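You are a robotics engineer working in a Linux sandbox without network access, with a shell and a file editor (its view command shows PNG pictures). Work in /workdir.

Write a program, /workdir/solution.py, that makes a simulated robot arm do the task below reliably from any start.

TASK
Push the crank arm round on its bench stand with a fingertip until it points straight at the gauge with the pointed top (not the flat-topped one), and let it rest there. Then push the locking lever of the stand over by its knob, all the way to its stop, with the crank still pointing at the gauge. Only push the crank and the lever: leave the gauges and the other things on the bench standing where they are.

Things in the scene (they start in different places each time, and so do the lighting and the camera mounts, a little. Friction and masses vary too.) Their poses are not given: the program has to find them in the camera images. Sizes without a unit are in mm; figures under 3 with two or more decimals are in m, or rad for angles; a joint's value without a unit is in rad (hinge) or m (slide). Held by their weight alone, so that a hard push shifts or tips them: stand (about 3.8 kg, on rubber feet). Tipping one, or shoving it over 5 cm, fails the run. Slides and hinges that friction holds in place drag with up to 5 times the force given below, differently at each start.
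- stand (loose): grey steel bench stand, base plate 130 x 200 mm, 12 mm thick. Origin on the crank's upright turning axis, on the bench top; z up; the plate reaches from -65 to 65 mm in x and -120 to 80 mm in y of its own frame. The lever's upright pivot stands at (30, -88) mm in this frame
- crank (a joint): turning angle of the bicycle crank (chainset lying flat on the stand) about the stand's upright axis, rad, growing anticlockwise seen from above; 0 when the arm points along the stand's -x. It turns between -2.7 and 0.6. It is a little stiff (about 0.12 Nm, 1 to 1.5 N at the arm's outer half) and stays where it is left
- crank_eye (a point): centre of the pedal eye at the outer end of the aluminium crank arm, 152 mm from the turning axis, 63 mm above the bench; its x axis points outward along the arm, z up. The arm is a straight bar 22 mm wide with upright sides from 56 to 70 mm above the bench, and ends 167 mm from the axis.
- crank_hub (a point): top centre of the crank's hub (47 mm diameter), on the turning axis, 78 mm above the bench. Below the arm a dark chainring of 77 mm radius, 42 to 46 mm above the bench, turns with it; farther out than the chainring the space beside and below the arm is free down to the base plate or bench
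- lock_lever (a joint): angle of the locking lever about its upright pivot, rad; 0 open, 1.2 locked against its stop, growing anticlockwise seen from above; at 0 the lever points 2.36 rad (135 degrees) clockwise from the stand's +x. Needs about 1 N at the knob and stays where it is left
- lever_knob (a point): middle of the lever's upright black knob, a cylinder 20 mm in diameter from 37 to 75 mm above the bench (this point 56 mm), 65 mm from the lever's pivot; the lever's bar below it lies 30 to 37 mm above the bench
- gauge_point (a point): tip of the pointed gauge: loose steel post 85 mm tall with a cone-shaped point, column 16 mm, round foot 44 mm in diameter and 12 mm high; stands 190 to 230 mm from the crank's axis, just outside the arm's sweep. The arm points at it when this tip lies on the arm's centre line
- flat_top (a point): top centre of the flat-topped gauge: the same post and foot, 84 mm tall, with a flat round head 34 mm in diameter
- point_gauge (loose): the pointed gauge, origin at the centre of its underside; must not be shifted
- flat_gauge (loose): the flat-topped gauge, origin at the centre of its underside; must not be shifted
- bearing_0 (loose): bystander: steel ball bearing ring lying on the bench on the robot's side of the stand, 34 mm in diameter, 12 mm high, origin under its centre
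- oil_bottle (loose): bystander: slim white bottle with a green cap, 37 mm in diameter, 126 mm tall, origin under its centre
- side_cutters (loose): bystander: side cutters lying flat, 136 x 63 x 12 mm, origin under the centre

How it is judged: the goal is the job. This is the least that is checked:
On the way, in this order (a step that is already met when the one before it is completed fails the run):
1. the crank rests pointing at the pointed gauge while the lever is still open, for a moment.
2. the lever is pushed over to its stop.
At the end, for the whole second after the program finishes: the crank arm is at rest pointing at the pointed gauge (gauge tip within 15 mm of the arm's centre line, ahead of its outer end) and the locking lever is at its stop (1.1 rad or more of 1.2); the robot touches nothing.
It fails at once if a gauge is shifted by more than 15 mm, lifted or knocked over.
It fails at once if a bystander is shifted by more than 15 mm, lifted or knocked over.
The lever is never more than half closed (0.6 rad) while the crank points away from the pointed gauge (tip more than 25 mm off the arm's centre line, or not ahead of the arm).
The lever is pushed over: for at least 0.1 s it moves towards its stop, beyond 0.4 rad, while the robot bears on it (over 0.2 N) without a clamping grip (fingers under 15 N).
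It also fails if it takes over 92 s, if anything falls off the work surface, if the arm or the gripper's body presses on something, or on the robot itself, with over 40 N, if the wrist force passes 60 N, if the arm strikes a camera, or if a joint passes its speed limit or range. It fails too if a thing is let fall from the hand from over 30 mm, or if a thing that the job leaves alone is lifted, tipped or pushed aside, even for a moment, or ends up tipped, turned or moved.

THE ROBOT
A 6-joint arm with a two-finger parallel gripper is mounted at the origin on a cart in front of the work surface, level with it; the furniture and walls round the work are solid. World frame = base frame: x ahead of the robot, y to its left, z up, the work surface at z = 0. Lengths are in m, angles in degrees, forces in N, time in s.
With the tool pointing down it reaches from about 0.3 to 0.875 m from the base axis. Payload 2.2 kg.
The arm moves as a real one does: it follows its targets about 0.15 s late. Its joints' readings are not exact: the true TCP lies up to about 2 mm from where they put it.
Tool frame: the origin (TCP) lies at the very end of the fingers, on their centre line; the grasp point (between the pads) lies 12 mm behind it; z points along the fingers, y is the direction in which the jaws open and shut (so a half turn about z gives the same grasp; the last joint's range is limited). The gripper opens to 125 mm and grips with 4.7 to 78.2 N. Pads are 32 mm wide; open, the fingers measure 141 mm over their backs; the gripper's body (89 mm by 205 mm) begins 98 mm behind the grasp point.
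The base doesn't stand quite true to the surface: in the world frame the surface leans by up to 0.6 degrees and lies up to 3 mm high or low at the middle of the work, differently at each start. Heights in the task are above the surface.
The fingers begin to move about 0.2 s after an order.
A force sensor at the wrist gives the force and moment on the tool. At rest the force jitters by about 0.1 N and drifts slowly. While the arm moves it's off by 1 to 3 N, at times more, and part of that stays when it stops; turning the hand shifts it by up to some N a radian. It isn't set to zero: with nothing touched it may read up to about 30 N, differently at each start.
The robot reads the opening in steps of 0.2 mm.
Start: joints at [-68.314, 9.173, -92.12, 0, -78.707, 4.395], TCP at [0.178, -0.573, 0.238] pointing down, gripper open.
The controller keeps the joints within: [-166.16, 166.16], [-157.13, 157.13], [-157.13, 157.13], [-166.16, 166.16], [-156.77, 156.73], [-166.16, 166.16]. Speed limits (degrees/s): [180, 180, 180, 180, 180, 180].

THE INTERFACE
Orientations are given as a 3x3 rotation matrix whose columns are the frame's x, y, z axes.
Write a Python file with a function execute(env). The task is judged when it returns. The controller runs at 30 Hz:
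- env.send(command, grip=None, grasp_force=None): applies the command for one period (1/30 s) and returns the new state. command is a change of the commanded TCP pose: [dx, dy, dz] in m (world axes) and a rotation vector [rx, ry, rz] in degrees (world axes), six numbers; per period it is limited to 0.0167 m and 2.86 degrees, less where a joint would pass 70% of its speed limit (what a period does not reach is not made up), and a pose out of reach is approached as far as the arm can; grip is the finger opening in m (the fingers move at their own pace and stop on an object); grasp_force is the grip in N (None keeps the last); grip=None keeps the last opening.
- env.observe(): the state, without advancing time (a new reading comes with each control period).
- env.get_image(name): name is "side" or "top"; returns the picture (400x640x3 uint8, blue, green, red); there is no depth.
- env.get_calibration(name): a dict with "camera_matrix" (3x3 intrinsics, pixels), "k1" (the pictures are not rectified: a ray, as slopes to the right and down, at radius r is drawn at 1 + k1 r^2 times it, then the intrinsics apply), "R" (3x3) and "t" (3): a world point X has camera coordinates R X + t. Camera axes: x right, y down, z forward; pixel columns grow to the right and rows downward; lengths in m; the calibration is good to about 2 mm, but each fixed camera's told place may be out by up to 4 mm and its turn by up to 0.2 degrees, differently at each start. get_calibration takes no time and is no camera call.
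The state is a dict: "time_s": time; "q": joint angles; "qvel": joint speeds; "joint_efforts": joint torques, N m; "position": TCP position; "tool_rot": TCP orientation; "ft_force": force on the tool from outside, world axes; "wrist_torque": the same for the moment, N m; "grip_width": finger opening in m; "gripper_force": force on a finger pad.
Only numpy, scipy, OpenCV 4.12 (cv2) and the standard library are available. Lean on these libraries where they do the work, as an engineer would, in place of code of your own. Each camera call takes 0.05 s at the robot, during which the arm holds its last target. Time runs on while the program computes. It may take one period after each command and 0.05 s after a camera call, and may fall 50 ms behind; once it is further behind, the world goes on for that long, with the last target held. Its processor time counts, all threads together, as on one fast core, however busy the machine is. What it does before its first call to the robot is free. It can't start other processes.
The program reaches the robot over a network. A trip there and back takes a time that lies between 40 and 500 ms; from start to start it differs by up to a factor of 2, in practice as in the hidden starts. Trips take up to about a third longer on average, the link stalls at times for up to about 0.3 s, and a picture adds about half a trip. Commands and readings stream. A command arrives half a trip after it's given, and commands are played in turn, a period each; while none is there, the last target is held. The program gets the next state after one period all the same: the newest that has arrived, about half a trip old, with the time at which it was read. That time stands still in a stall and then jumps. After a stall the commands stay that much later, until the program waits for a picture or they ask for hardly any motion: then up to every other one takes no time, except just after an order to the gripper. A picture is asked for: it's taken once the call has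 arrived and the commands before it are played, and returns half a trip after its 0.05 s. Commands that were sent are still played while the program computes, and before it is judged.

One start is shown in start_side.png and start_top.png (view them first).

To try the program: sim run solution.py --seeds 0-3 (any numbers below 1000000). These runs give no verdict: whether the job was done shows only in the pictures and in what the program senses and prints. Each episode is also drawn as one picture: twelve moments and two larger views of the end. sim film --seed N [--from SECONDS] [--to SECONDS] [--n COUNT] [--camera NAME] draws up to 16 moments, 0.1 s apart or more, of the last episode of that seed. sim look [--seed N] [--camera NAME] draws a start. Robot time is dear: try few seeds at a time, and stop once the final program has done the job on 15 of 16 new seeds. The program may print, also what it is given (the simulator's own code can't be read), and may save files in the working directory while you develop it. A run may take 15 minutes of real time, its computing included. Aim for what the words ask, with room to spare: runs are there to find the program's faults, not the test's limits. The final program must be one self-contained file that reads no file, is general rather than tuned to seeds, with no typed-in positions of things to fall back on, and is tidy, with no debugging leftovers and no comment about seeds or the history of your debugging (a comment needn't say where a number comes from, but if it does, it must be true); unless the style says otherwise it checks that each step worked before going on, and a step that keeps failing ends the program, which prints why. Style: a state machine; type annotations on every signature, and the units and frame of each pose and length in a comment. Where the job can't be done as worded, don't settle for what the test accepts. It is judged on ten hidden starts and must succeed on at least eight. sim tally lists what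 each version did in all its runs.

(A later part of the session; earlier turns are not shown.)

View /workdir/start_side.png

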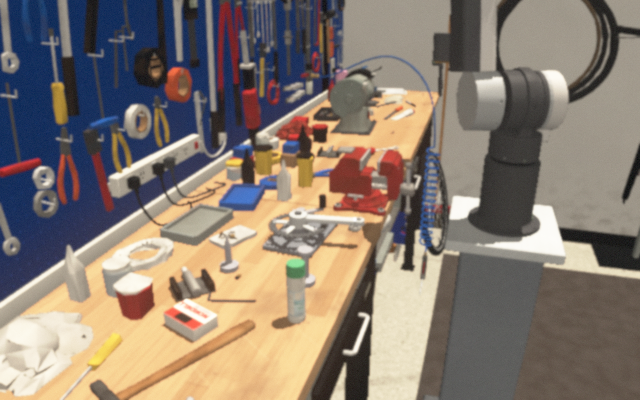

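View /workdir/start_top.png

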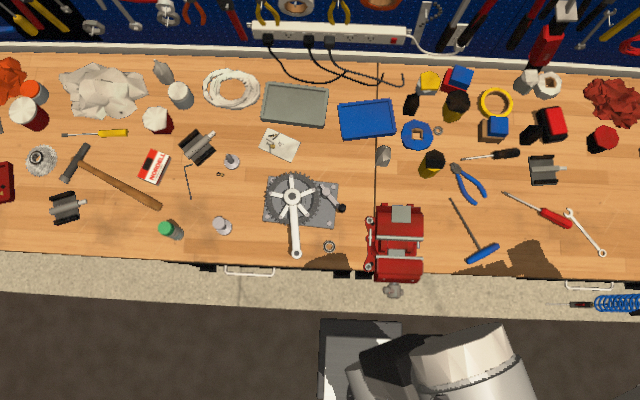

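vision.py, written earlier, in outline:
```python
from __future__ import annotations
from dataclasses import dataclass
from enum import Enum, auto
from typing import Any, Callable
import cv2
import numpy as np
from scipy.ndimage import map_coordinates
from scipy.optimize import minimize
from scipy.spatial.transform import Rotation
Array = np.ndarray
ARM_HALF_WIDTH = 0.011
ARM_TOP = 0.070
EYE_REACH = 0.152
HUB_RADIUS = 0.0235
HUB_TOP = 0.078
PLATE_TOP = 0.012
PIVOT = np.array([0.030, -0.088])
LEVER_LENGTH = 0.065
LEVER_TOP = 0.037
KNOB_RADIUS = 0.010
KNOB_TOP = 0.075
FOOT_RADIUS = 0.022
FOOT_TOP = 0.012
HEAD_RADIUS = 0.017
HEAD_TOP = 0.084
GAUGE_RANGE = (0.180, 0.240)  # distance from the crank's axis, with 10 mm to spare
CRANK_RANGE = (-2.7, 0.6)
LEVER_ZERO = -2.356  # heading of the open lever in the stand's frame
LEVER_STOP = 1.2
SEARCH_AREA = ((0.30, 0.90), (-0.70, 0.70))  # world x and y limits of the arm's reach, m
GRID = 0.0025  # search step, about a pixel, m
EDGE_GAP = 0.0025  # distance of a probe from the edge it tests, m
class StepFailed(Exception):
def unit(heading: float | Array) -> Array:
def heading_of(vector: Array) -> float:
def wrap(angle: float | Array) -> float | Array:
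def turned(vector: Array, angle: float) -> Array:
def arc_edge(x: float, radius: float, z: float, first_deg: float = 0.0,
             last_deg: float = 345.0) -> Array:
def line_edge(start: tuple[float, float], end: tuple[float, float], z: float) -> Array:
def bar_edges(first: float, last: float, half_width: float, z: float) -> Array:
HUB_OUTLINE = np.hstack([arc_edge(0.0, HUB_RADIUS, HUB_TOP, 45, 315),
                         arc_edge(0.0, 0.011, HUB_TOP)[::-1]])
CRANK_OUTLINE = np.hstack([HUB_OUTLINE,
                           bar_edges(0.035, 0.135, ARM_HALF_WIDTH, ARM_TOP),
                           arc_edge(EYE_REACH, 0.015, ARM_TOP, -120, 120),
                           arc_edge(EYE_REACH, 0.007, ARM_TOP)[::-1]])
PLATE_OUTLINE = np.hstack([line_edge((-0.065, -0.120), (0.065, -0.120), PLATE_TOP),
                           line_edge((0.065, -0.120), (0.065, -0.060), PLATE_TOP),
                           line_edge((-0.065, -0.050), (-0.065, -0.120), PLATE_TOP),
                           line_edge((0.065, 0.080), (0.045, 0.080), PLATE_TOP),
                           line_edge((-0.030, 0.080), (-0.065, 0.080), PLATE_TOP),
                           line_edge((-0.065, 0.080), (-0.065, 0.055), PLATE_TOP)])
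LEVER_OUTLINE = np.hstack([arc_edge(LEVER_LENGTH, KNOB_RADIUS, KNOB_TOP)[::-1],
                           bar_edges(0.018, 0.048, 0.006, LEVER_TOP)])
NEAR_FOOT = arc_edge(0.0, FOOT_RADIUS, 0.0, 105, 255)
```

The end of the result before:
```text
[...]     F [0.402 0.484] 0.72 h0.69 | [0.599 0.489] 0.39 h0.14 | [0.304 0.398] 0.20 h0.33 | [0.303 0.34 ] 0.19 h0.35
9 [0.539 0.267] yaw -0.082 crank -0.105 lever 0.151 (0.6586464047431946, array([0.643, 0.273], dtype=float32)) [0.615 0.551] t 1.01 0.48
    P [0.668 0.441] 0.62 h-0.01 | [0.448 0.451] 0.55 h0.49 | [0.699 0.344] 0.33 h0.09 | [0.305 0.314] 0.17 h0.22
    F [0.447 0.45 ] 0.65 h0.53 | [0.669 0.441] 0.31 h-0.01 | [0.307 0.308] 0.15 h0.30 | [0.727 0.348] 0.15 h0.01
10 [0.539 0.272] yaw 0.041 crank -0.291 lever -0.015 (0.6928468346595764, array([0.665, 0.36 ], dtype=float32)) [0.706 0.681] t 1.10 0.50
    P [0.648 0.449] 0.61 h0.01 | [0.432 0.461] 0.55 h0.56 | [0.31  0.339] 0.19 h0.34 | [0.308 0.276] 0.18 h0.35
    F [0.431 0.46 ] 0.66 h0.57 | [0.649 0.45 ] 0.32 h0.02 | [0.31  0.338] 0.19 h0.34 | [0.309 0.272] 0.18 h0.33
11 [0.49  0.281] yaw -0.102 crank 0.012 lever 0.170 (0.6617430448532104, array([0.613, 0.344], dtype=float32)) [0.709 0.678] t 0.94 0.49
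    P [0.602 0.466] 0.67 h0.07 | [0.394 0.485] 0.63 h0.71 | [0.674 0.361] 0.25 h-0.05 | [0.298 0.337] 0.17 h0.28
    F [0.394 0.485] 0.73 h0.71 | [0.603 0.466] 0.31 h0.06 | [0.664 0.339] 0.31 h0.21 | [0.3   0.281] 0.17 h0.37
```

```bash
cd /workdir; cat > v3.py <<'E'
import pickle,glob,cv2,numpy as np
from vision import *
fs=sorted(glob.glob('data/g*.pkl'))
def proj(c,X):
    p=X@c['R'].T+c['t']; u=p[...,:2]/p[...,2:]; u=u*(1+c['k1']*(u**2).sum(-1,keepdims=True)); K=c['camera_matrix']
    return u*[K[0,0],K[1,1]]+K[:2,2]
d=pickle.load(open(fs[0],'rb'))
p=Picture(d['top'][0],d['ctop']); s=find_stand(p,None); g=find_pointed_gauge(p,s)
out=[]
for n,(x0,y0,w,h) in (('top',(200,150,250,160)),('side',(200,130,250,200))):
    im=cv2.resize(d[n][0][y0:y0+h,x0:x0+w],None,fx=6,fy=6,interpolation=cv2.INTER_CUBIC)
    def dot(P,col):
        for u in proj(d['c'+n],P.reshape(-1,3)): cv2.circle(im,tuple(int(round(v)) for v in (u-[x0,y0]+.5)*6-.5),2,col,-1)
    for o,org,hd in ((CRANK_OUTLINE,s.hub,s.arm),(PLATE_OUTLINE,s.hub,s.yaw),(LEVER_OUTLINE,s.pivot,s.yaw+LEVER_ZERO+s.lever),(POINTED_OUTLINE,g,heading_of(g-p.nadir))):
        m=o.mean(0); dot(np.c_[org+m[:,:1]*unit(hd)+m[:,1:2]*unit(hd+np.pi/2),m[:,2]],(255,0,255))
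    dot(np.r_[g,.085],(0,255,0))
    # rays through the vice's top-view corners, marked at heights 0.10..0.18
    c=d['ctop']; C=-c['R'].T@c['t']
    for px in ((386,229),(391,210)):
        u=cv2.undistortPoints(np.array([[px]],float),c['camera_matrix'],np.array([c['k1'],0,0,0]))[0,0]; r=c['R'].T@np.r_[u,1]
        for z,col in((.10,(255,0,0)),(.12,(255,255,0)),(.14,(0,255,0)),(.16,(0,255,255)),(.18,(0,0,0))):
            P=C+r*(z-C[2])/r[2]; dot(P,col); print(P.round(3))
    out.append(im)
cv2.imwrite('pics/O.png',np.vstack(out))
E
python3 v3.py | head -10
```

View /workdir/pics/O.png

```text
[0.417 0.029 0.1  ]
[0.414 0.032 0.12 ]
[0.412 0.035 0.14 ]
[0.41  0.037 0.16 ]
[0.407 0.04  0.18 ]
[0.467 0.015 0.1  ]
[0.464 0.018 0.12 ]
[0.46  0.021 0.14 ]
[0.457 0.024 0.16 ]
[0.454 0.027 0.18 ]
```

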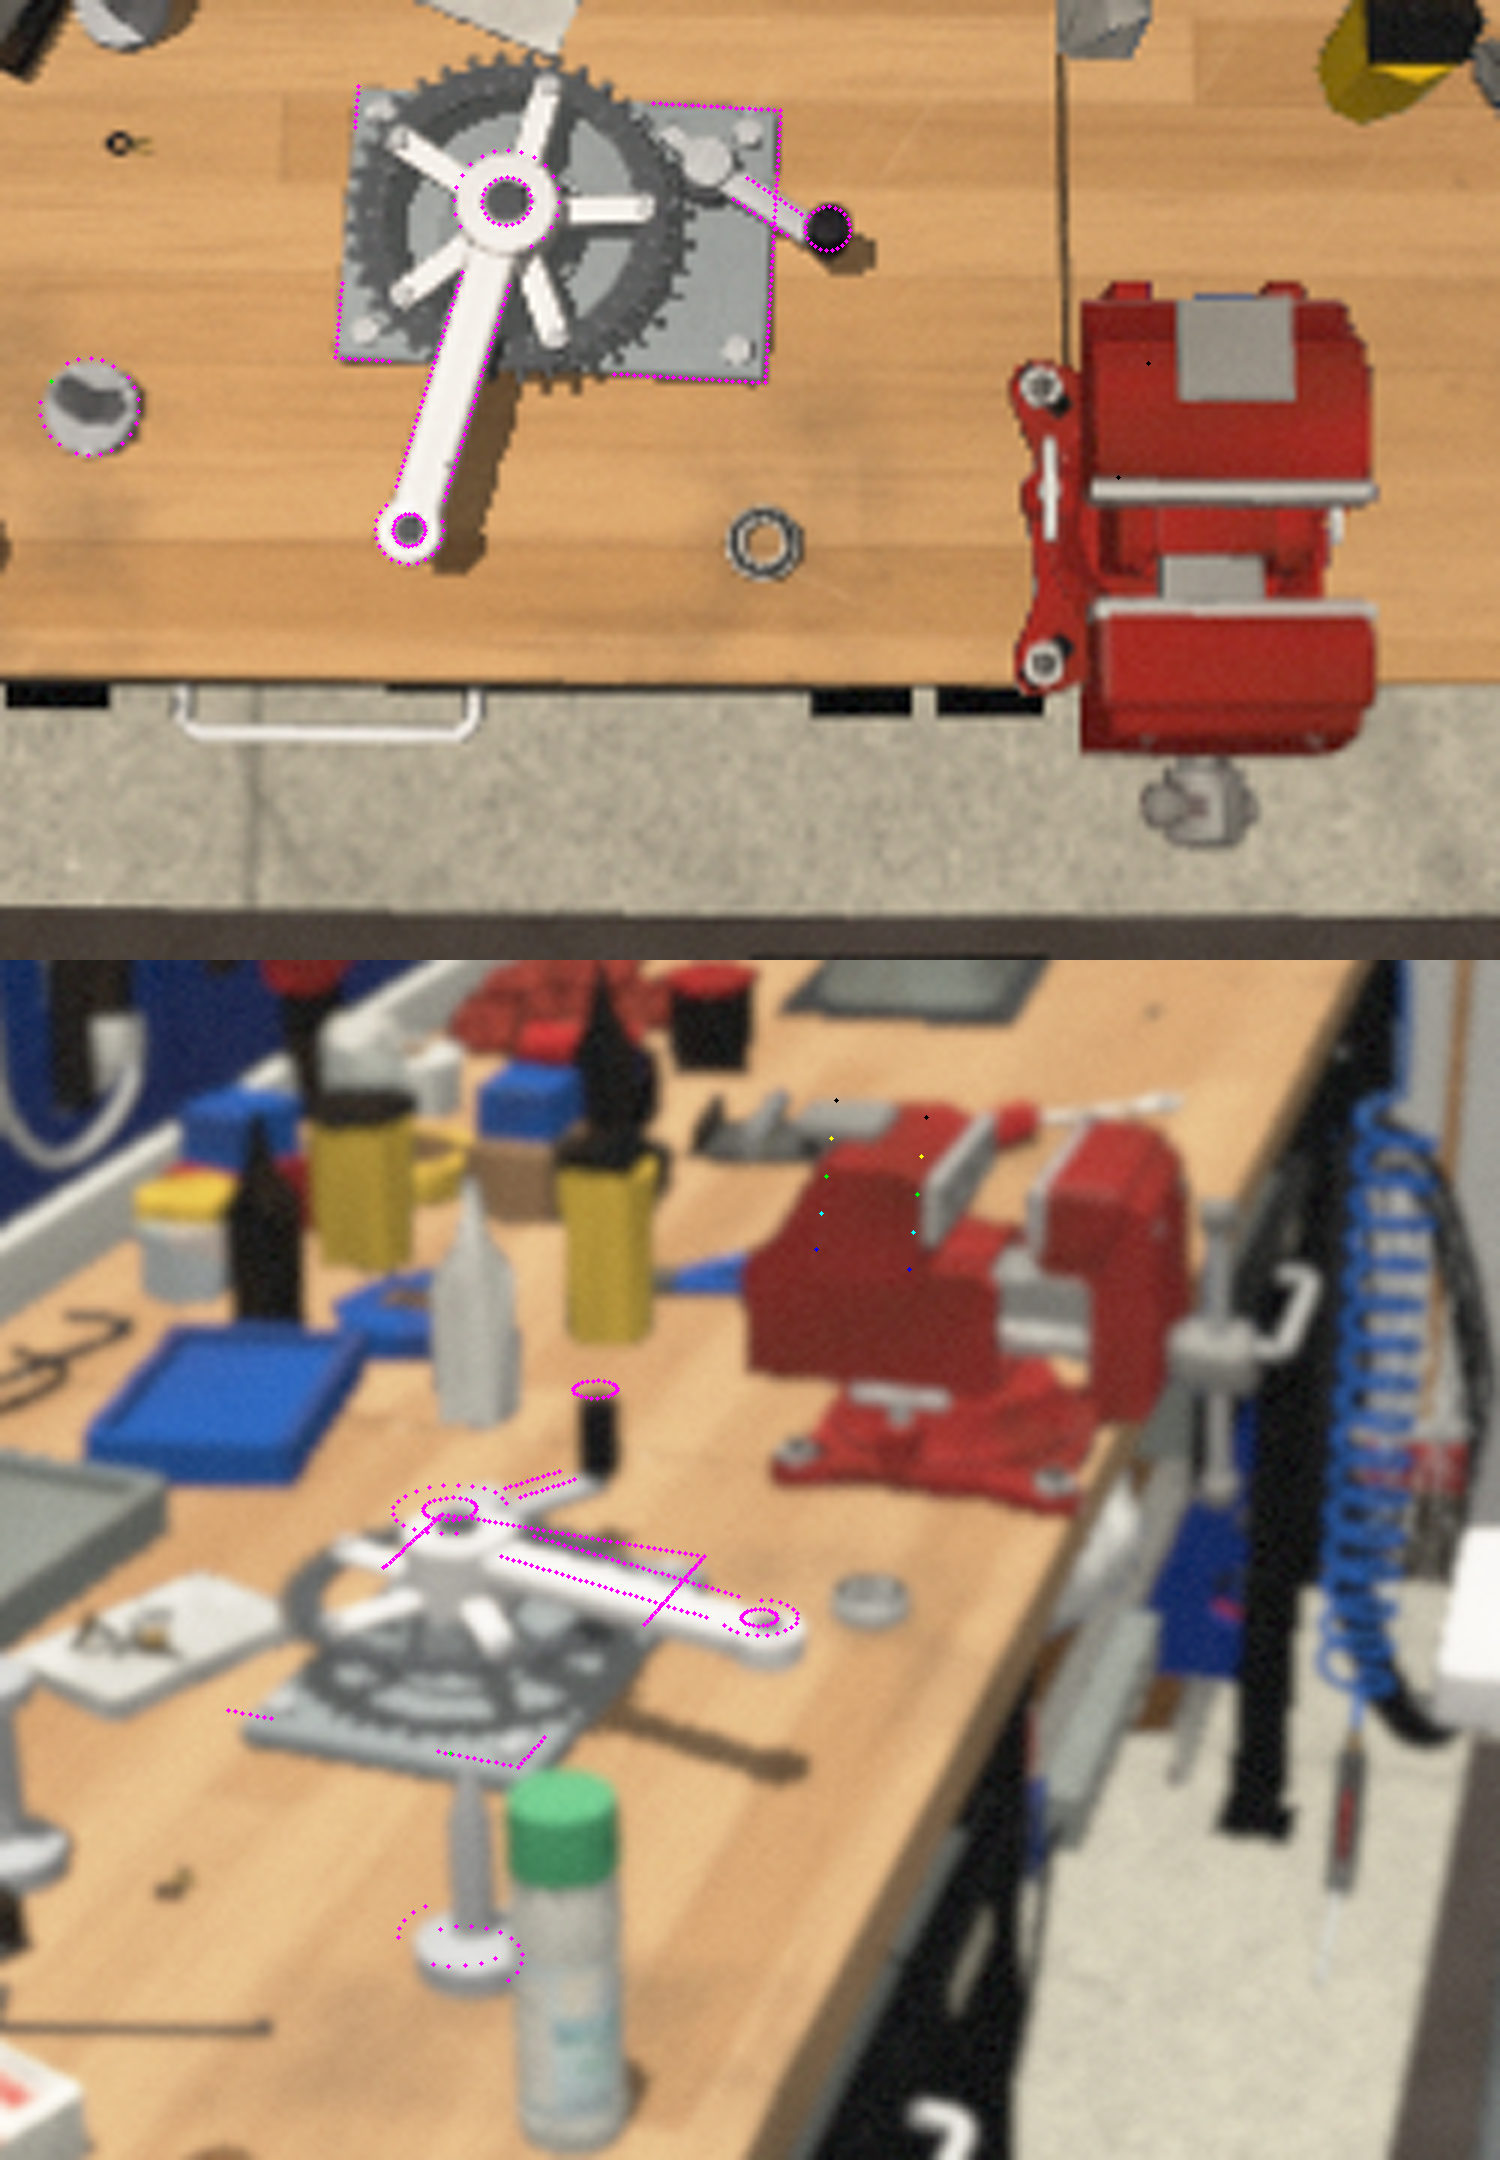

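```bash
cd /workdir; cp vision.py exp.py; cat >> exp.py <<'E'
import pickle
def down(h): return np.array([[np.cos(h),np.sin(h),0],[np.sin(h),-np.cos(h),0],[0,0,-1.]])
def execute(env):
    np.set_printoptions(precision=4,suppress=True)
    log=[];ims=[]
    S={'s':env.observe()}
    def send(dp,dr):
        S['p']=S['p']+dp
        S['s']=s=env.send(np.r_[dp,np.degrees(dr)],grip=0.0,grasp_force=10); log.append((S['p'].copy(),S.get('h'),s))
    def hold(n):
        for _ in range(n): send(np.zeros(3),np.zeros(3))
    def path(f,T):
        n=int(T*30)
        for i in range(1,n+1):
            u=i/n; u=u*u*(3-2*u); p,h=f(u); dh=h-S['h']; S['h']=h; send(p-S['p'],np.array([0,0,dh]))
    def go(p,h,T):
        p0,h0=S['p'].copy(),S['h']; path(lambda u:(p0+(p-p0)*u,h0+(h-h0)*u),T)
    def swing(p,h,T):
        p0,h0=S['p'].copy(),S['h'];a0,a1=heading_of(p0),heading_of(p);r0,r1=np.hypot(*p0[:2]),np.hypot(*p[:2])
        path(lambda u:(np.r_[(r0+(r1-r0)*u)*unit(a0+(a1-a0)*u),p0[2]+(p[2]-p0[2])*u],h0+(h-h0)*u),T)
    def rep(n):
        hold(20); s=S['s']; print(n,'t %.2f'%s['time_s'],s['position']-S['p'],np.degrees(Rotation.from_matrix(s['tool_rot']@down(S['h']).T).as_rotvec()),s['q'].round(0),s['ft_force'].round(1),s['grip_width'],s['gripper_force'])
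    def snap():
        ims.append({n:env.get_image(n) for n in('top','side')}); return Picture(ims[-1]['top'],env.get_calibration('top'))
    S['p']=S['s']['position'].copy(); S['h']=heading_of(S['s']['tool_rot'][:2,0])
    pic=snap(); st=find_stand(pic,None); g=find_pointed_gauge(pic,st); print(st,g)
    rep('start'); S['p']=S['s']['position'].copy()
    e=Rotation.from_matrix(down(S['h'])@S['s']['tool_rot'].T).as_rotvec()
    for _ in range(5): send(np.zeros(3),e/5)
    go(np.r_[S['p'][:2],.28],S['h'],.5)
    a0=st.arm%(2*np.pi); a1=a0+st.turn_to(g)+.2
    def cp(a,z,back=0): return np.r_[st.hub+.125*unit(a)+(.019+back)*unit(a+np.pi/2),z]
    swing(cp(a0,.28,.02),a0-np.pi,3); rep('above')
    go(cp(a0,.05,.02),a0-np.pi,1.5); rep('down'); snap()
    go(cp(a0,.05),a0-np.pi,1); path(lambda u:(cp(a0+(a1-a0)*u,.05),a0+(a1-a0)*u-np.pi),4); rep('pushed'); snap()
    go(cp(a1,.05,.015),a1-np.pi,.5); go(cp(a1,.24,.015),a1-np.pi,1); rep('up');snap()
    swing(np.array([.42,0,.26]),a1-np.pi,1.5); rep('park'); s2=find_stand(snap(),st); print(s2,'miss',wrap(s2.arm-a1)*.125,DBG['crank'])
    b=-wrap(s2.arm-a1)*.125; a0=a1; a1=s2.arm+s2.turn_to(g)
    swing(cp(a0,.24,.015),a0-np.pi,1.5); go(cp(a0,.05,.015),a0-np.pi,1.2);go(cp(a0,.05,b),a0-np.pi,.7); path(lambda u:(cp(a0+(a1-a0)*u,.05,b),a0+(a1-a0)*u-np.pi),1.5); rep('pushed')
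    go(cp(a1,.05,.015),a1-np.pi,.5); go(cp(a1,.24,.015),a1-np.pi,1)
    swing(np.array([.42,0,.26]),-1.7,1.5); rep('park'); s2=find_stand(snap(),st); print(s2,'miss',s2.aim_error(g),DBG['crank'])
    def lp(l,z,back=0):
        a=st.yaw+LEVER_ZERO+l; return np.r_[st.pivot+.065*unit(a)-(.018+back)*unit(a+np.pi/2),z],a
    swing(*lp(st.lever,.24,.02),1.2); go(*lp(st.lever,.052,.02),1.2); rep('ldown'); go(*lp(st.lever,.052),.8)
    path(lambda u:lp(st.lever+(1-st.lever)*u,.052),2.5); rep('l1'); f0=S['s']['ft_force']
    for i in range(200):
        p,h=lp(1+i*.002,.052); dh=h-S['h'];S['h']=h; send(p-S['p'],np.array([0,0,dh]))
        if np.linalg.norm(S['s']['ft_force']-f0)>7: break
    print('stop at',1+i*.002); rep('l2'); snap(); l=1+i*.002
    go(*lp(l,.052,.015),.5); go(*lp(l,.24,.015),1); swing(np.array([.42,0,.26]),-1.7,1.2); rep('park'); s2=find_stand(snap(),st); print(s2,'miss',s2.aim_error(g),DBG['stand'])
    pickle.dump((log,ims),open('/workdir/exp.pkl','wb'))
E
sim run exp.py --seeds 11; ls pics
```

```text
seed 11: ran (51.98 s, 0.62 s of it while the program computed)
  peaks (forces smoothed over 0.04 s; joint_speed as a share of its limit): {'wrist_N': 10.69, 'joint_speed': 0.35}
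  printed:
    Stand(hub=array([0.4898, 0.2812]), yaw=-0.10221805757937652, arm=3.051030326238127, lever=0.17003076553344704) [0.6019 0.4659]
    start t 1.86 [-0. -0.  0.] [ 0.5845  0.089  -0.0057] [-68.   9. -93.   0. -79.   4.] [-5.8  3.6 -4.4] 0.06560099999999999 0.0
    above t 6.18 [ 0.0016 -0.0055  0.0061] [-0.1069 -0.6322 -0.0349] [  41.  -15. -111.   -0.  -84.   46.] [-3.9  4.5 -4.3] 0.000394 0.0
    down t 8.35 [ 0.0014 -0.0048  0.0062] [-0.1053 -0.6229  0.0356] [  41.   -3. -126.   -1.  -57.   46.] [-3.8  4.3 -4.3] 0.000394 0.0
    pushed t 14.73 [ 0.0006 -0.0054  0.0054] [-0.5523  0.3259  0.0234] [ 42.  25. -93.  -0. -63. 152.] [-9.2  5.4 -6.5] 0.000394 1.2275031460012542
    up t 17.71 [ 0.0008 -0.0054  0.005 ] [-0.5478  0.3177  0.0132] [ 43.  16. -84.  -0. -81. 153.] [-6.6  4.1 -4.5] 0.000394 0.0
    park t 20.61 [ 0.0016 -0.0043  0.0061] [-0.4804  0.1896  0.0776] [   6.  -17. -114.   -0.  -83.  116.] [-6.8  4.1 -4. ] 0.000394 0.0
    Stand(hub=array([0.4892, 0.2811]), yaw=-0.09612367585845938, arm=1.241368820236362, lever=0.16549904584884628) miss 0.0020058704381785697 (0.6265459656715393, array([0.5972], dtype=float32))
    pushed t 26.92 [ 0.001  -0.0051  0.0057] [-0.458   0.3743  0.039 ] [ 40.  27. -90.  -0. -63. 161.] [-8.2  9.  -3.7] 0.000394 1.7244812312128488
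    park t 30.59 [ 0.0015 -0.0044  0.0062] [-0.5339  0.0764  0.0787] [   6.  -17. -114.   -1.  -83.  104.] [-6.5  4.2 -4.3] 0.000394 0.0
    Stand(hub=array([0.4889, 0.2812]), yaw=-0.09527282074638421, arm=1.0100797953211036, lever=0.1731242847442625) miss 0.002547548208625518 (0.6420699954032898, array([0.6329], dtype=float32))
    ldown t 34.40 [ 0.0016 -0.0049  0.0063] [-0.3585  0.3835  0.0369] [  26.    2. -121.   -0.  -58.  157.] [-7.4  4.9 -4. ] 0.000394 0.0
    l1 t 38.37 [-0.0004 -0.0062  0.0053] [-0.7187  0.217   0.0518] [  19.    8. -115.   -1.  -58.  103.] [-10.4   0.4  -0.9] 0.000394 2.3356327414512634
    stop at 1.3980000000000001
    l2 t 45.71 [-0.0009 -0.008   0.0049] [-0.8523  0.0627  0.0663] [  18.   11. -111.   -1.  -58.   79.] [-11.3  -4.1   0.8] 0.000394 4.445184767246246
    park t 49.82 [ 0.0012 -0.0048  0.0056] [-0.5599  0.1522  0.0611] [   6.  -17. -114.   -1.  -83.  104.] [-7.   4.1 -4.2] 0.000394 0.0
    Stand(hub=array([0.4889, 0.2812]), yaw=-0.08722291485019795, arm=1.010080893207114, lever=1.1565665066242212) miss 0.0025230608435290584 (0.6395820379257202, 0.5733705759048462)
seed 11 drawn, picture: /workdir/pics/film_13_11.png
1 run
O.png
R.png
S.png
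T.png
film_13_11.png
look_1.png
```

View /workdir/pics/film_13_11.png

```bash
cd /workdir; cat > v4.py <<'E'
import pickle,cv2,numpy as np
np.set_printoptions(precision=1,suppress=True,linewidth=150)
log,ims=pickle.load(open('exp.pkl','rb'))
for p,h,s in log[::5]:
    if s['time_s']<2.5 or 8<s['time_s']<15 or 34<s['time_s']<47: print('%.2f'%s['time_s'],p*1e3,(s['position']-p)*1e3,s['ft_force'],'%.1f'%s['gripper_force'],s['grip_width'])
R=[np.hstack([cv2.resize(ims[i][n][y:y+200,170:470],None,fx=3,fy=3,interpolation=cv2.INTER_CUBIC) for n,y in(('top',110),('side',90))]) for i in (1,2,4,6)]
cv2.imwrite('pics/E.png',np.vstack(R))
E
python3 v4.py; python3 -c "import matplotlib"
```

View /workdir/pics/E.png

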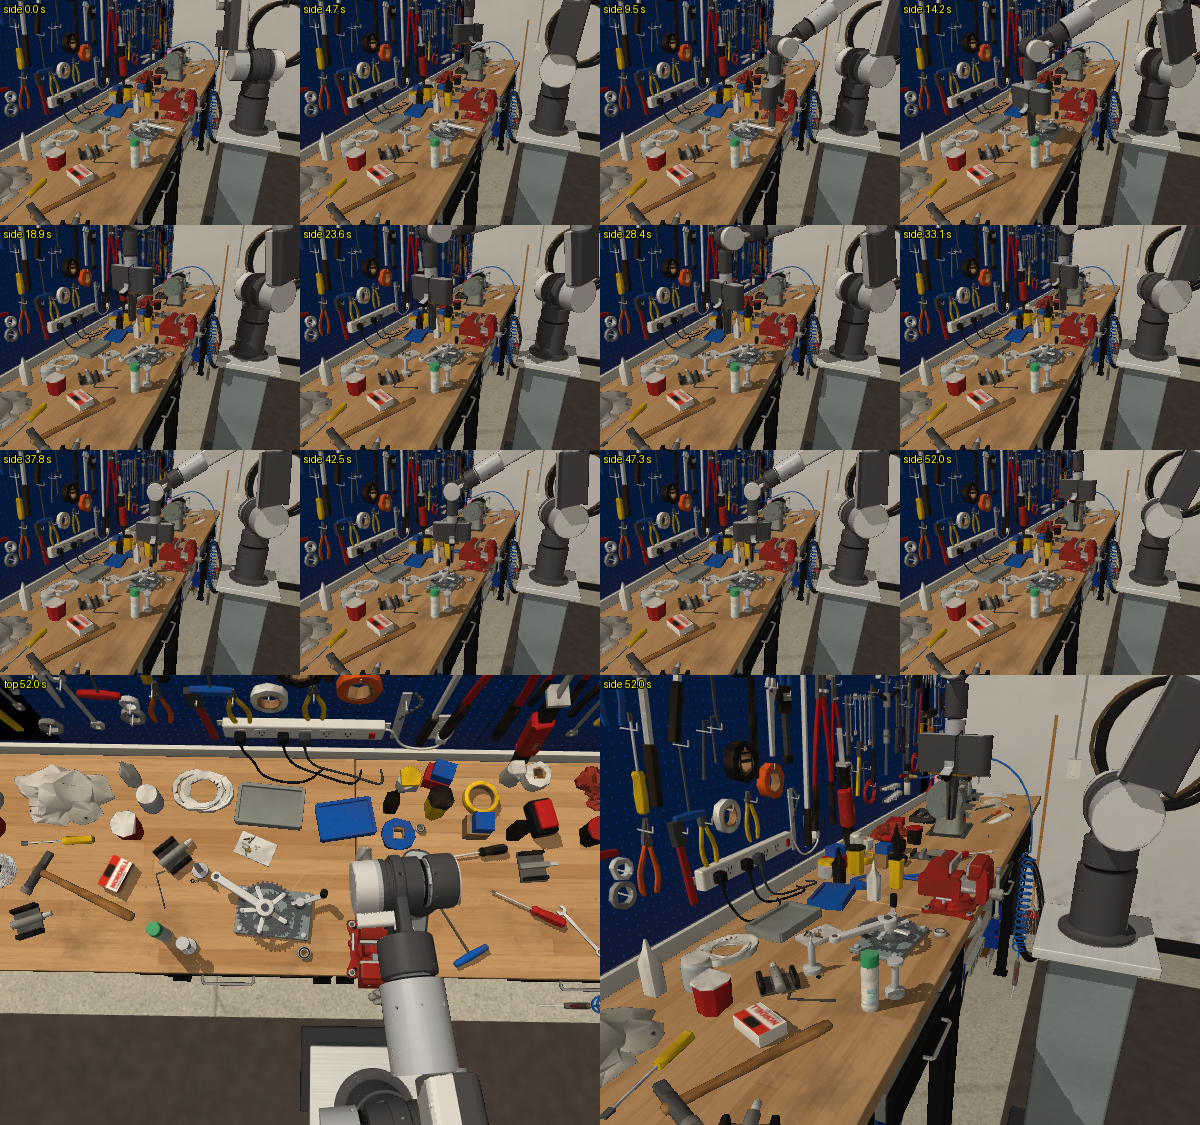

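```text
1.22 [ 177.4 -567.8  232.8] [-0. -0.  0.] [-5.8  3.5 -4.4] 0.0 0.12509499999999998
1.35 [ 177.4 -567.8  232.8] [-0. -0.  0.] [-5.8  3.7 -4.3] 0.0 0.12509499999999998
1.54 [ 177.4 -567.8  232.8] [-0. -0.  0.] [-5.8  3.5 -4.3] 0.0 0.12509499999999998
1.68 [ 177.4 -567.8  232.8] [-0. -0.  0.] [-5.8  3.4 -4.3] 0.0 0.111896
1.88 [ 177.3 -567.8  232.9] [0. 0. 0.] [-5.7  3.4 -4.3] 0.0 0.058903
2.02 [ 177.3 -567.8  233.5] [ 0.   0.  -0.6] [-5.7  3.5 -4.4] 0.0 0.022064
2.22 [ 177.3 -567.8  249.5] [ -0.   -0.4 -15.8] [-5.9  3.5 -5.4] 0.0 0.000394
2.38 [ 177.3 -567.8  271.7] [  0.1  -3.3 -34. ] [-5.6  3.8 -4.3] 0.0 0.000394
8.06 [361.8 253.7  50. ] [ 0.7 -5.3  6.6] [-4.   4.  -4.6] 0.0 0.000394
8.22 [361.8 253.7  50. ] [ 1.6 -4.6  6.4] [-3.7  4.4 -4. ] 0.0 0.000394
9.11 [361.8 253.8  50. ] [ 1.  -5.2  5.6] [-3.9  4.4 -4.3] 0.0 0.000394
9.26 [362.  255.8  50. ] [ 0.9 -7.2  5.6] [-3.8  4.5 -4.3] 0.0 0.000394
9.42 [362.4 259.8  50. ] [  0.5 -11.2   5.6] [-3.8  4.3 -4.1] 0.0 0.000394
9.62 [362.8 264.6  50. ] [ -1.2 -15.4   4.4] [-4.5  3.9 -4.4] 0.0 0.000394
9.78 [363.3 269.3  50. ] [ -0.4 -15.7   5.1] [-4.   4.2 -4.2] 0.0 0.000394
9.93 [363.6 272.6  50. ] [ -0.1 -14.8   5.4] [-4.4  4.  -3.8] 0.0 0.000394
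10.10 [363.6 273.7  50. ] [  0.3 -11.1   5.5] [-3.3  5.1 -4. ] 0.0 0.000394
10.27 [363.6 275.3  50. ] [ 0.8 -8.9  5.5] [-3.4  4.3 -4. ] 0.0 0.000394
10.43 [363.4 279.1  50. ] [  1.2 -10.7   5.6] [-4.   4.8 -4.1] 0.0 0.000394
10.58 [363.5 284.8  50. ] [  1.1 -15.1   5.6] [-3.6  4.3 -4.1] 0.0 0.000394
10.78 [363.9 292.3  50. ] [  0.5 -19.4   5.6] [-4.7  1.2 -3.9] 1.1 0.000394
10.94 [365.  301.3  50. ] [ -0.7 -23.6   5.4] [-4.3  1.8 -4.1] 1.0 0.000394
11.10 [367.1 311.6  50. ] [ -2.6 -27.7   5.3] [-5.4  1.6 -3.9] 1.0 0.000394
11.28 [370.4 322.7  50. ] [ -5.  -29.4   5.1] [-4.4  1.9 -3.8] 1.0 0.000394
11.45 [375.1 334.3  50. ] [ -8.2 -31.2   5. ] [-6.   1.7 -4.2] 1.0 0.000394
11.62 [381.3 346.1  50. ] [-11.5 -32.2   4.8] [-5.7  1.9 -4.2] 1.0 0.000394
11.78 [389.1 357.6  50. ] [-15.1 -32.2   4.7] [-5.   2.  -3.3] 1.0 0.000394
11.93 [398.3 368.5  50. ] [-19.7 -32.5   4.6] [-8.   2.6 -3.6] 1.3 0.000394
12.10 [408.8 378.3  50. ] [-23.4 -30.5   4.4] [-8.7  3.6 -2.4] 1.4 0.000394
12.27 [420.4 386.9  50. ] [-26.3 -27.9   4.2] [-8.3  3.3 -2.9] 1.4 0.000394
12.45 [432.6 394.   50. ] [-27.8 -23.    4.1] [-9.5  3.7 -2.8] 1.4 0.000394
12.62 [445.1 399.5  50. ] [-29.5 -18.5   4.1] [-9.6  3.6 -2.8] 1.4 0.000394
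12.78 [457.5 403.5  50. ] [-30.  -14.7   3.8] [-8.8  5.1 -3.7] 1.4 0.000394
12.95 [469.5 406.   50. ] [-29.5 -11.    3.6] [-9.7  4.7 -3. ] 1.4 0.000394
13.11 [480.5 407.3  50. ] [-28.7  -7.7   3.5] [-10.5   4.8  -2.3] 1.4 0.000394
13.28 [490.4 407.7  50. ] [-25.8  -4.7   3.4] [-9.9  5.7 -3. ] 1.4 0.000394
13.43 [498.9 407.3  50. ] [-26.3  -3.1   3.3] [-9.   6.2 -3.5] 1.4 0.000394
13.62 [505.7 406.7  50. ] [-22.6  -1.1   3.3] [-9.9  6.7 -4.2] 1.4 0.000394
13.75 [510.7 405.9  50. ] [-19.9  -0.1   3.3] [-9.6  6.9 -3.1] 1.4 0.000394
13.93 [513.6 405.4  50. ] [-13.7   0.1   3.2] [-9.1  7.6 -3.3] 1.4 0.000394
14.11 [514.3 405.3  50. ] [-7.8 -2.5  3.6] [-9.5  7.2 -5.2] 1.4 0.000394
14.27 [514.3 405.3  50. ] [-2.9 -4.3  4.5] [-8.6  6.3 -6. ] 1.3 0.000394
14.45 [514.3 405.3  50. ] [ 0.  -5.2  5.1] [-9.   6.2 -5.9] 1.3 0.000394
14.59 [514.3 405.3  50. ] [ 0.5 -5.4  5.3] [-9.1  5.8 -6.3] 1.2 0.000394
34.12 [439.3 166.6  52. ] [ 0.6 -5.6  6.7] [-7.2  4.2 -5. ] 0.0 0.000394
34.27 [439.3 166.6  52. ] [ 1.8 -4.8  6.6] [-7.2  4.6 -4.1] 0.0 0.000394
34.48 [439.6 166.4  52. ] [ 1.1 -4.7  6.1] [-7.4  4.9 -4.2] 0.0 0.000394
34.63 [442.4 163.9  52. ] [-1.9 -2.3  5.8] [-7.5  4.9 -4.3] 0.0 0.000394
34.80 [446.9 160.1  52. ] [-6.4  1.5  5.6] [-7.   4.9 -4.1] 0.0 0.000394
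34.97 [451.3 156.2  52. ] [-10.7   3.5   4.4] [-7.4  5.  -4.9] 0.0 0.000394
35.15 [454.1 153.7  52. ] [-7.6  2.2  5.2] [-7.7  5.3 -4.3] 0.0 0.000394
35.30 [454.6 153.3  52. ] [-3.6 -1.   5.4] [-7.   4.5 -4.2] 0.0 0.000394
35.48 [455.4 152.   52. ] [-0.9 -2.7  5.4] [-7.4  4.6 -4.4] 0.0 0.000394
35.64 [457.  149.8  52. ] [-1.4 -1.4  5.5] [-7.6  5.  -4.2] 0.0 0.000394
35.81 [459.3 147.   52. ] [-2.8  0.3  5.6] [-7.3  4.6 -3.5] 0.0 0.000394
35.97 [462.3 143.7  52. ] [-4.7  2.   5.6] [-9.   7.2 -3.5] 1.4 0.000394
36.14 [465.9 140.2  52. ] [-6.4  3.   5.5] [-10.1   7.2  -3. ] 1.8 0.000394
36.32 [470.1 136.8  52. ] [-7.8  3.1  5.5] [-9.6  7.1 -2.2] 1.8 0.000394
36.48 [474.6 133.6  52. ] [-9.   2.8  5.5] [-10.3   6.4  -1.5] 1.9 0.000394
36.64 [479.5 130.9  52. ] [-10.1   2.2   5.5] [-9.9  6.  -2.1] 1.9 0.000394
36.77 [484.3 128.6  52. ] [-11.4   1.7   5.5] [-10.1   5.1  -1.3] 1.9 0.000394
36.98 [488.9 126.8  52. ] [-10.3  -0.4   5.5] [-10.5   5.4  -1.2] 2.0 0.000394
37.14 [493.  125.6  52. ] [-10.   -1.6   5.5] [-10.2   3.7  -0.4] 2.0 0.000394
37.29 [496.4 124.7  52. ] [-9.8 -2.6  5.3] [-10.8   4.8   0.4] 2.0 0.000394
37.48 [498.8 124.2  52. ] [-7.8 -3.9  5.2] [-10.1   4.3  -0.3] 2.1 0.000394
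37.64 [500. 124.  52.] [-5.5 -5.   5.2] [-9.8  3.2 -0.1] 2.1 0.000394
37.82 [500.1 124.   52. ] [-2.8 -5.8  5.2] [-10.1   2.   -0.7] 2.2 0.000394
37.97 [500.1 124.   52. ] [-1.  -6.1  5.3] [-10.6   0.7  -0.5] 2.3 0.000394
38.14 [500.1 124.   52. ] [-0.4 -6.2  5.3] [-10.4   0.4  -1.1] 2.3 0.000394
38.31 [500.1 124.   52. ] [-0.3 -6.2  5.3] [-10.4   0.5  -1.1] 2.3 0.000394
38.45 [500.4 124.   52. ] [-0.6 -6.2  5.3] [-10.6   0.4  -1. ] 2.3 0.000394
38.63 [501.1 123.9  52. ] [-1.3 -6.1  5.3] [-10.5   0.3  -0.6] 2.3 0.000394
38.81 [501.7 123.8  52. ] [-1.8 -6.   5.3] [-10.5   0.3  -0.7] 2.4 0.000394
38.97 [502.4 123.7  52. ] [-1.9 -6.1  5.3] [-10.4   0.1  -0.8] 2.4 0.000394
39.14 [503.1 123.6  52. ] [-1.8 -6.2  5.3] [-10.2   0.   -0.6] 2.4 0.000394
39.31 [503.7 123.5  52. ] [-1.8 -6.2  5.3] [-10.4   0.4  -0.5] 2.4 0.000394
39.43 [504.4 123.5  52. ] [-1.9 -6.2  5.3] [-10.2   0.1  -0.8] 2.4 0.000394
39.63 [505.1 123.4  52. ] [-1.8 -6.2  5.2] [-9.9 -0.1 -0.5] 2.4 0.000394
39.81 [505.8 123.4  52. ] [-2.  -6.3  5.3] [-10.2   0.3  -1. ] 2.4 0.000394
39.97 [506.4 123.3  52. ] [-2.  -6.4  5.3] [-10.2  -0.2  -0.8] 2.4 0.000394
40.13 [507.1 123.3  52. ] [-2.  -6.4  5.2] [-10.1  -0.1  -1.5] 2.3 0.000394
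40.29 [507.8 123.2  52. ] [-2.  -6.5  5.2] [-9.7 -0.5 -1.2] 2.4 0.000394
40.46 [508.4 123.2  52. ] [-2.  -6.5  5.2] [-9.9 -0.4 -1.7] 2.4 0.000394
40.64 [509.1 123.2  52. ] [-1.9 -6.7  5.2] [-9.6 -0.5 -1.4] 2.4 0.000394
40.81 [509.8 123.2  52. ] [-1.8 -6.7  5.2] [-9.9 -1.2 -1.3] 2.4 0.000394
40.96 [510.5 123.2  52. ] [-1.9 -6.8  5.2] [-9.6 -1.1 -0.8] 2.4 0.000394
41.13 [511.1 123.2  52. ] [-1.7 -6.9  5.2] [-9.4 -1.2 -1.1] 2.5 0.000394
41.30 [511.8 123.2  52. ] [-1.7 -6.9  5.2] [-9.7 -1.5 -1.1] 2.5 0.000394
41.46 [512.5 123.2  52. ] [-1.7 -7.   5.2] [-9.2 -1.6 -1.3] 2.5 0.000394
41.64 [513.2 123.2  52. ] [-1.6 -7.   5.2] [-9.4 -1.9 -1.6] 2.5 0.000394
41.81 [513.8 123.3  52. ] [-1.6 -7.1  5.1] [-9.4 -1.5 -1.7] 2.5 0.000394
41.96 [514.5 123.3  52. ] [-1.6 -7.1  5.1] [-9.4 -1.6 -1.6] 2.5 0.000394
42.14 [515.2 123.3  52. ] [-1.5 -7.2  5.1] [-9.4 -1.3 -2. ] 2.5 0.000394
42.30 [515.9 123.4  52. ] [-1.5 -7.2  5.1] [-9.2 -2.  -1.5] 2.5 0.000394
42.47 [516.5 123.4  52. ] [-1.5 -7.2  5.1] [-8.6 -1.7 -1.9] 2.5 0.000394
42.63 [517.2 123.5  52. ] [-1.4 -7.2  5.1] [-9.2 -2.3 -1.7] 2.5 0.000394
42.80 [517.9 123.6  52. ] [-1.4 -7.3  5.1] [-9.  -1.8 -2. ] 2.5 0.000394
42.98 [518.5 123.6  52. ] [-1.3 -7.4  5.1] [-9.4 -2.4 -1.7] 2.5 0.000394
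43.15 [519.2 123.7  52. ] [-1.2 -7.4  5.1] [-8.9 -2.1 -2.3] 2.5 0.000394
43.31 [519.9 123.8  52. ] [-1.2 -7.4  5.1] [-8.9 -2.1 -2. ] 2.5 0.000394
43.47 [520.6 123.9  52. ] [-1.2 -7.5  5. ] [-8.8 -2.5 -2.2] 2.5 0.000394
43.64 [521.2 124.   52. ] [-1.1 -7.5  5. ] [-8.9 -2.6 -2.2] 2.5 0.000394
43.80 [521.9 124.1  52. ] [-1.1 -7.5  5. ] [-8.9 -2.5 -2.3] 2.5 0.000394
43.95 [522.5 124.2  52. ] [-1.1 -7.5  5. ] [-8.5 -2.5 -2.3] 2.5 0.000394
44.12 [523.2 124.4  52. ] [-0.9 -7.6  5. ] [-8.3 -2.4 -2.6] 2.5 0.000394
44.32 [523.9 124.5  52. ] [-0.8 -7.6  5. ] [-8.5 -2.8 -1.8] 2.5 0.000394
44.48 [524.5 124.6  52. ] [-0.7 -7.7  5. ] [-8.4 -2.7 -2.5] 2.5 0.000394
44.64 [525.2 124.8  52. ] [-0.7 -7.7  5. ] [-8.5 -2.5 -1.9] 2.5 0.000394
44.69 [525.9 124.9  52. ] [-1.1 -7.8  5. ] [-8.3 -2.6 -2.3] 2.5 0.000394
44.98 [526.5 125.1  52. ] [-1.  -7.8  5. ] [-8.9 -2.9 -1.6] 3.0 0.000394
45.13 [526.8 125.1  52. ] [-1.1 -7.9  4.9] [-9.4 -3.  -0.9] 3.4 0.000394
45.30 [526.8 125.1  52. ] [-1.  -8.   4.9] [-10.4  -3.4   0. ] 3.8 0.000394
45.48 [526.8 125.1  52. ] [-0.9 -8.   4.9] [-11.1  -3.7   0.6] 4.3 0.000394
45.65 [526.8 125.1  52. ] [-0.8 -8.1  4.9] [-11.5  -3.7   1. ] 4.4 0.000394
46.55 [525.4 124.4  52. ] [ 0.5 -7.3  4.9] [-11.5  -3.9   0.7] 4.4 0.000394
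46.72 [519.6 121.1  52. ] [ 6.4 -4.   4.9] [-11.3  -3.9   0.7] 4.4 0.000394
46.87 [514.3 118.1  52. ] [11.6 -1.1  5. ] [-10.6  -2.5  -1.6] 3.8 0.000394
Traceback (most recent call last):
  File "<string>", line 1, in <module>
    import matplotlib
ModuleNotFoundError: No module named 'matplotlib'
```

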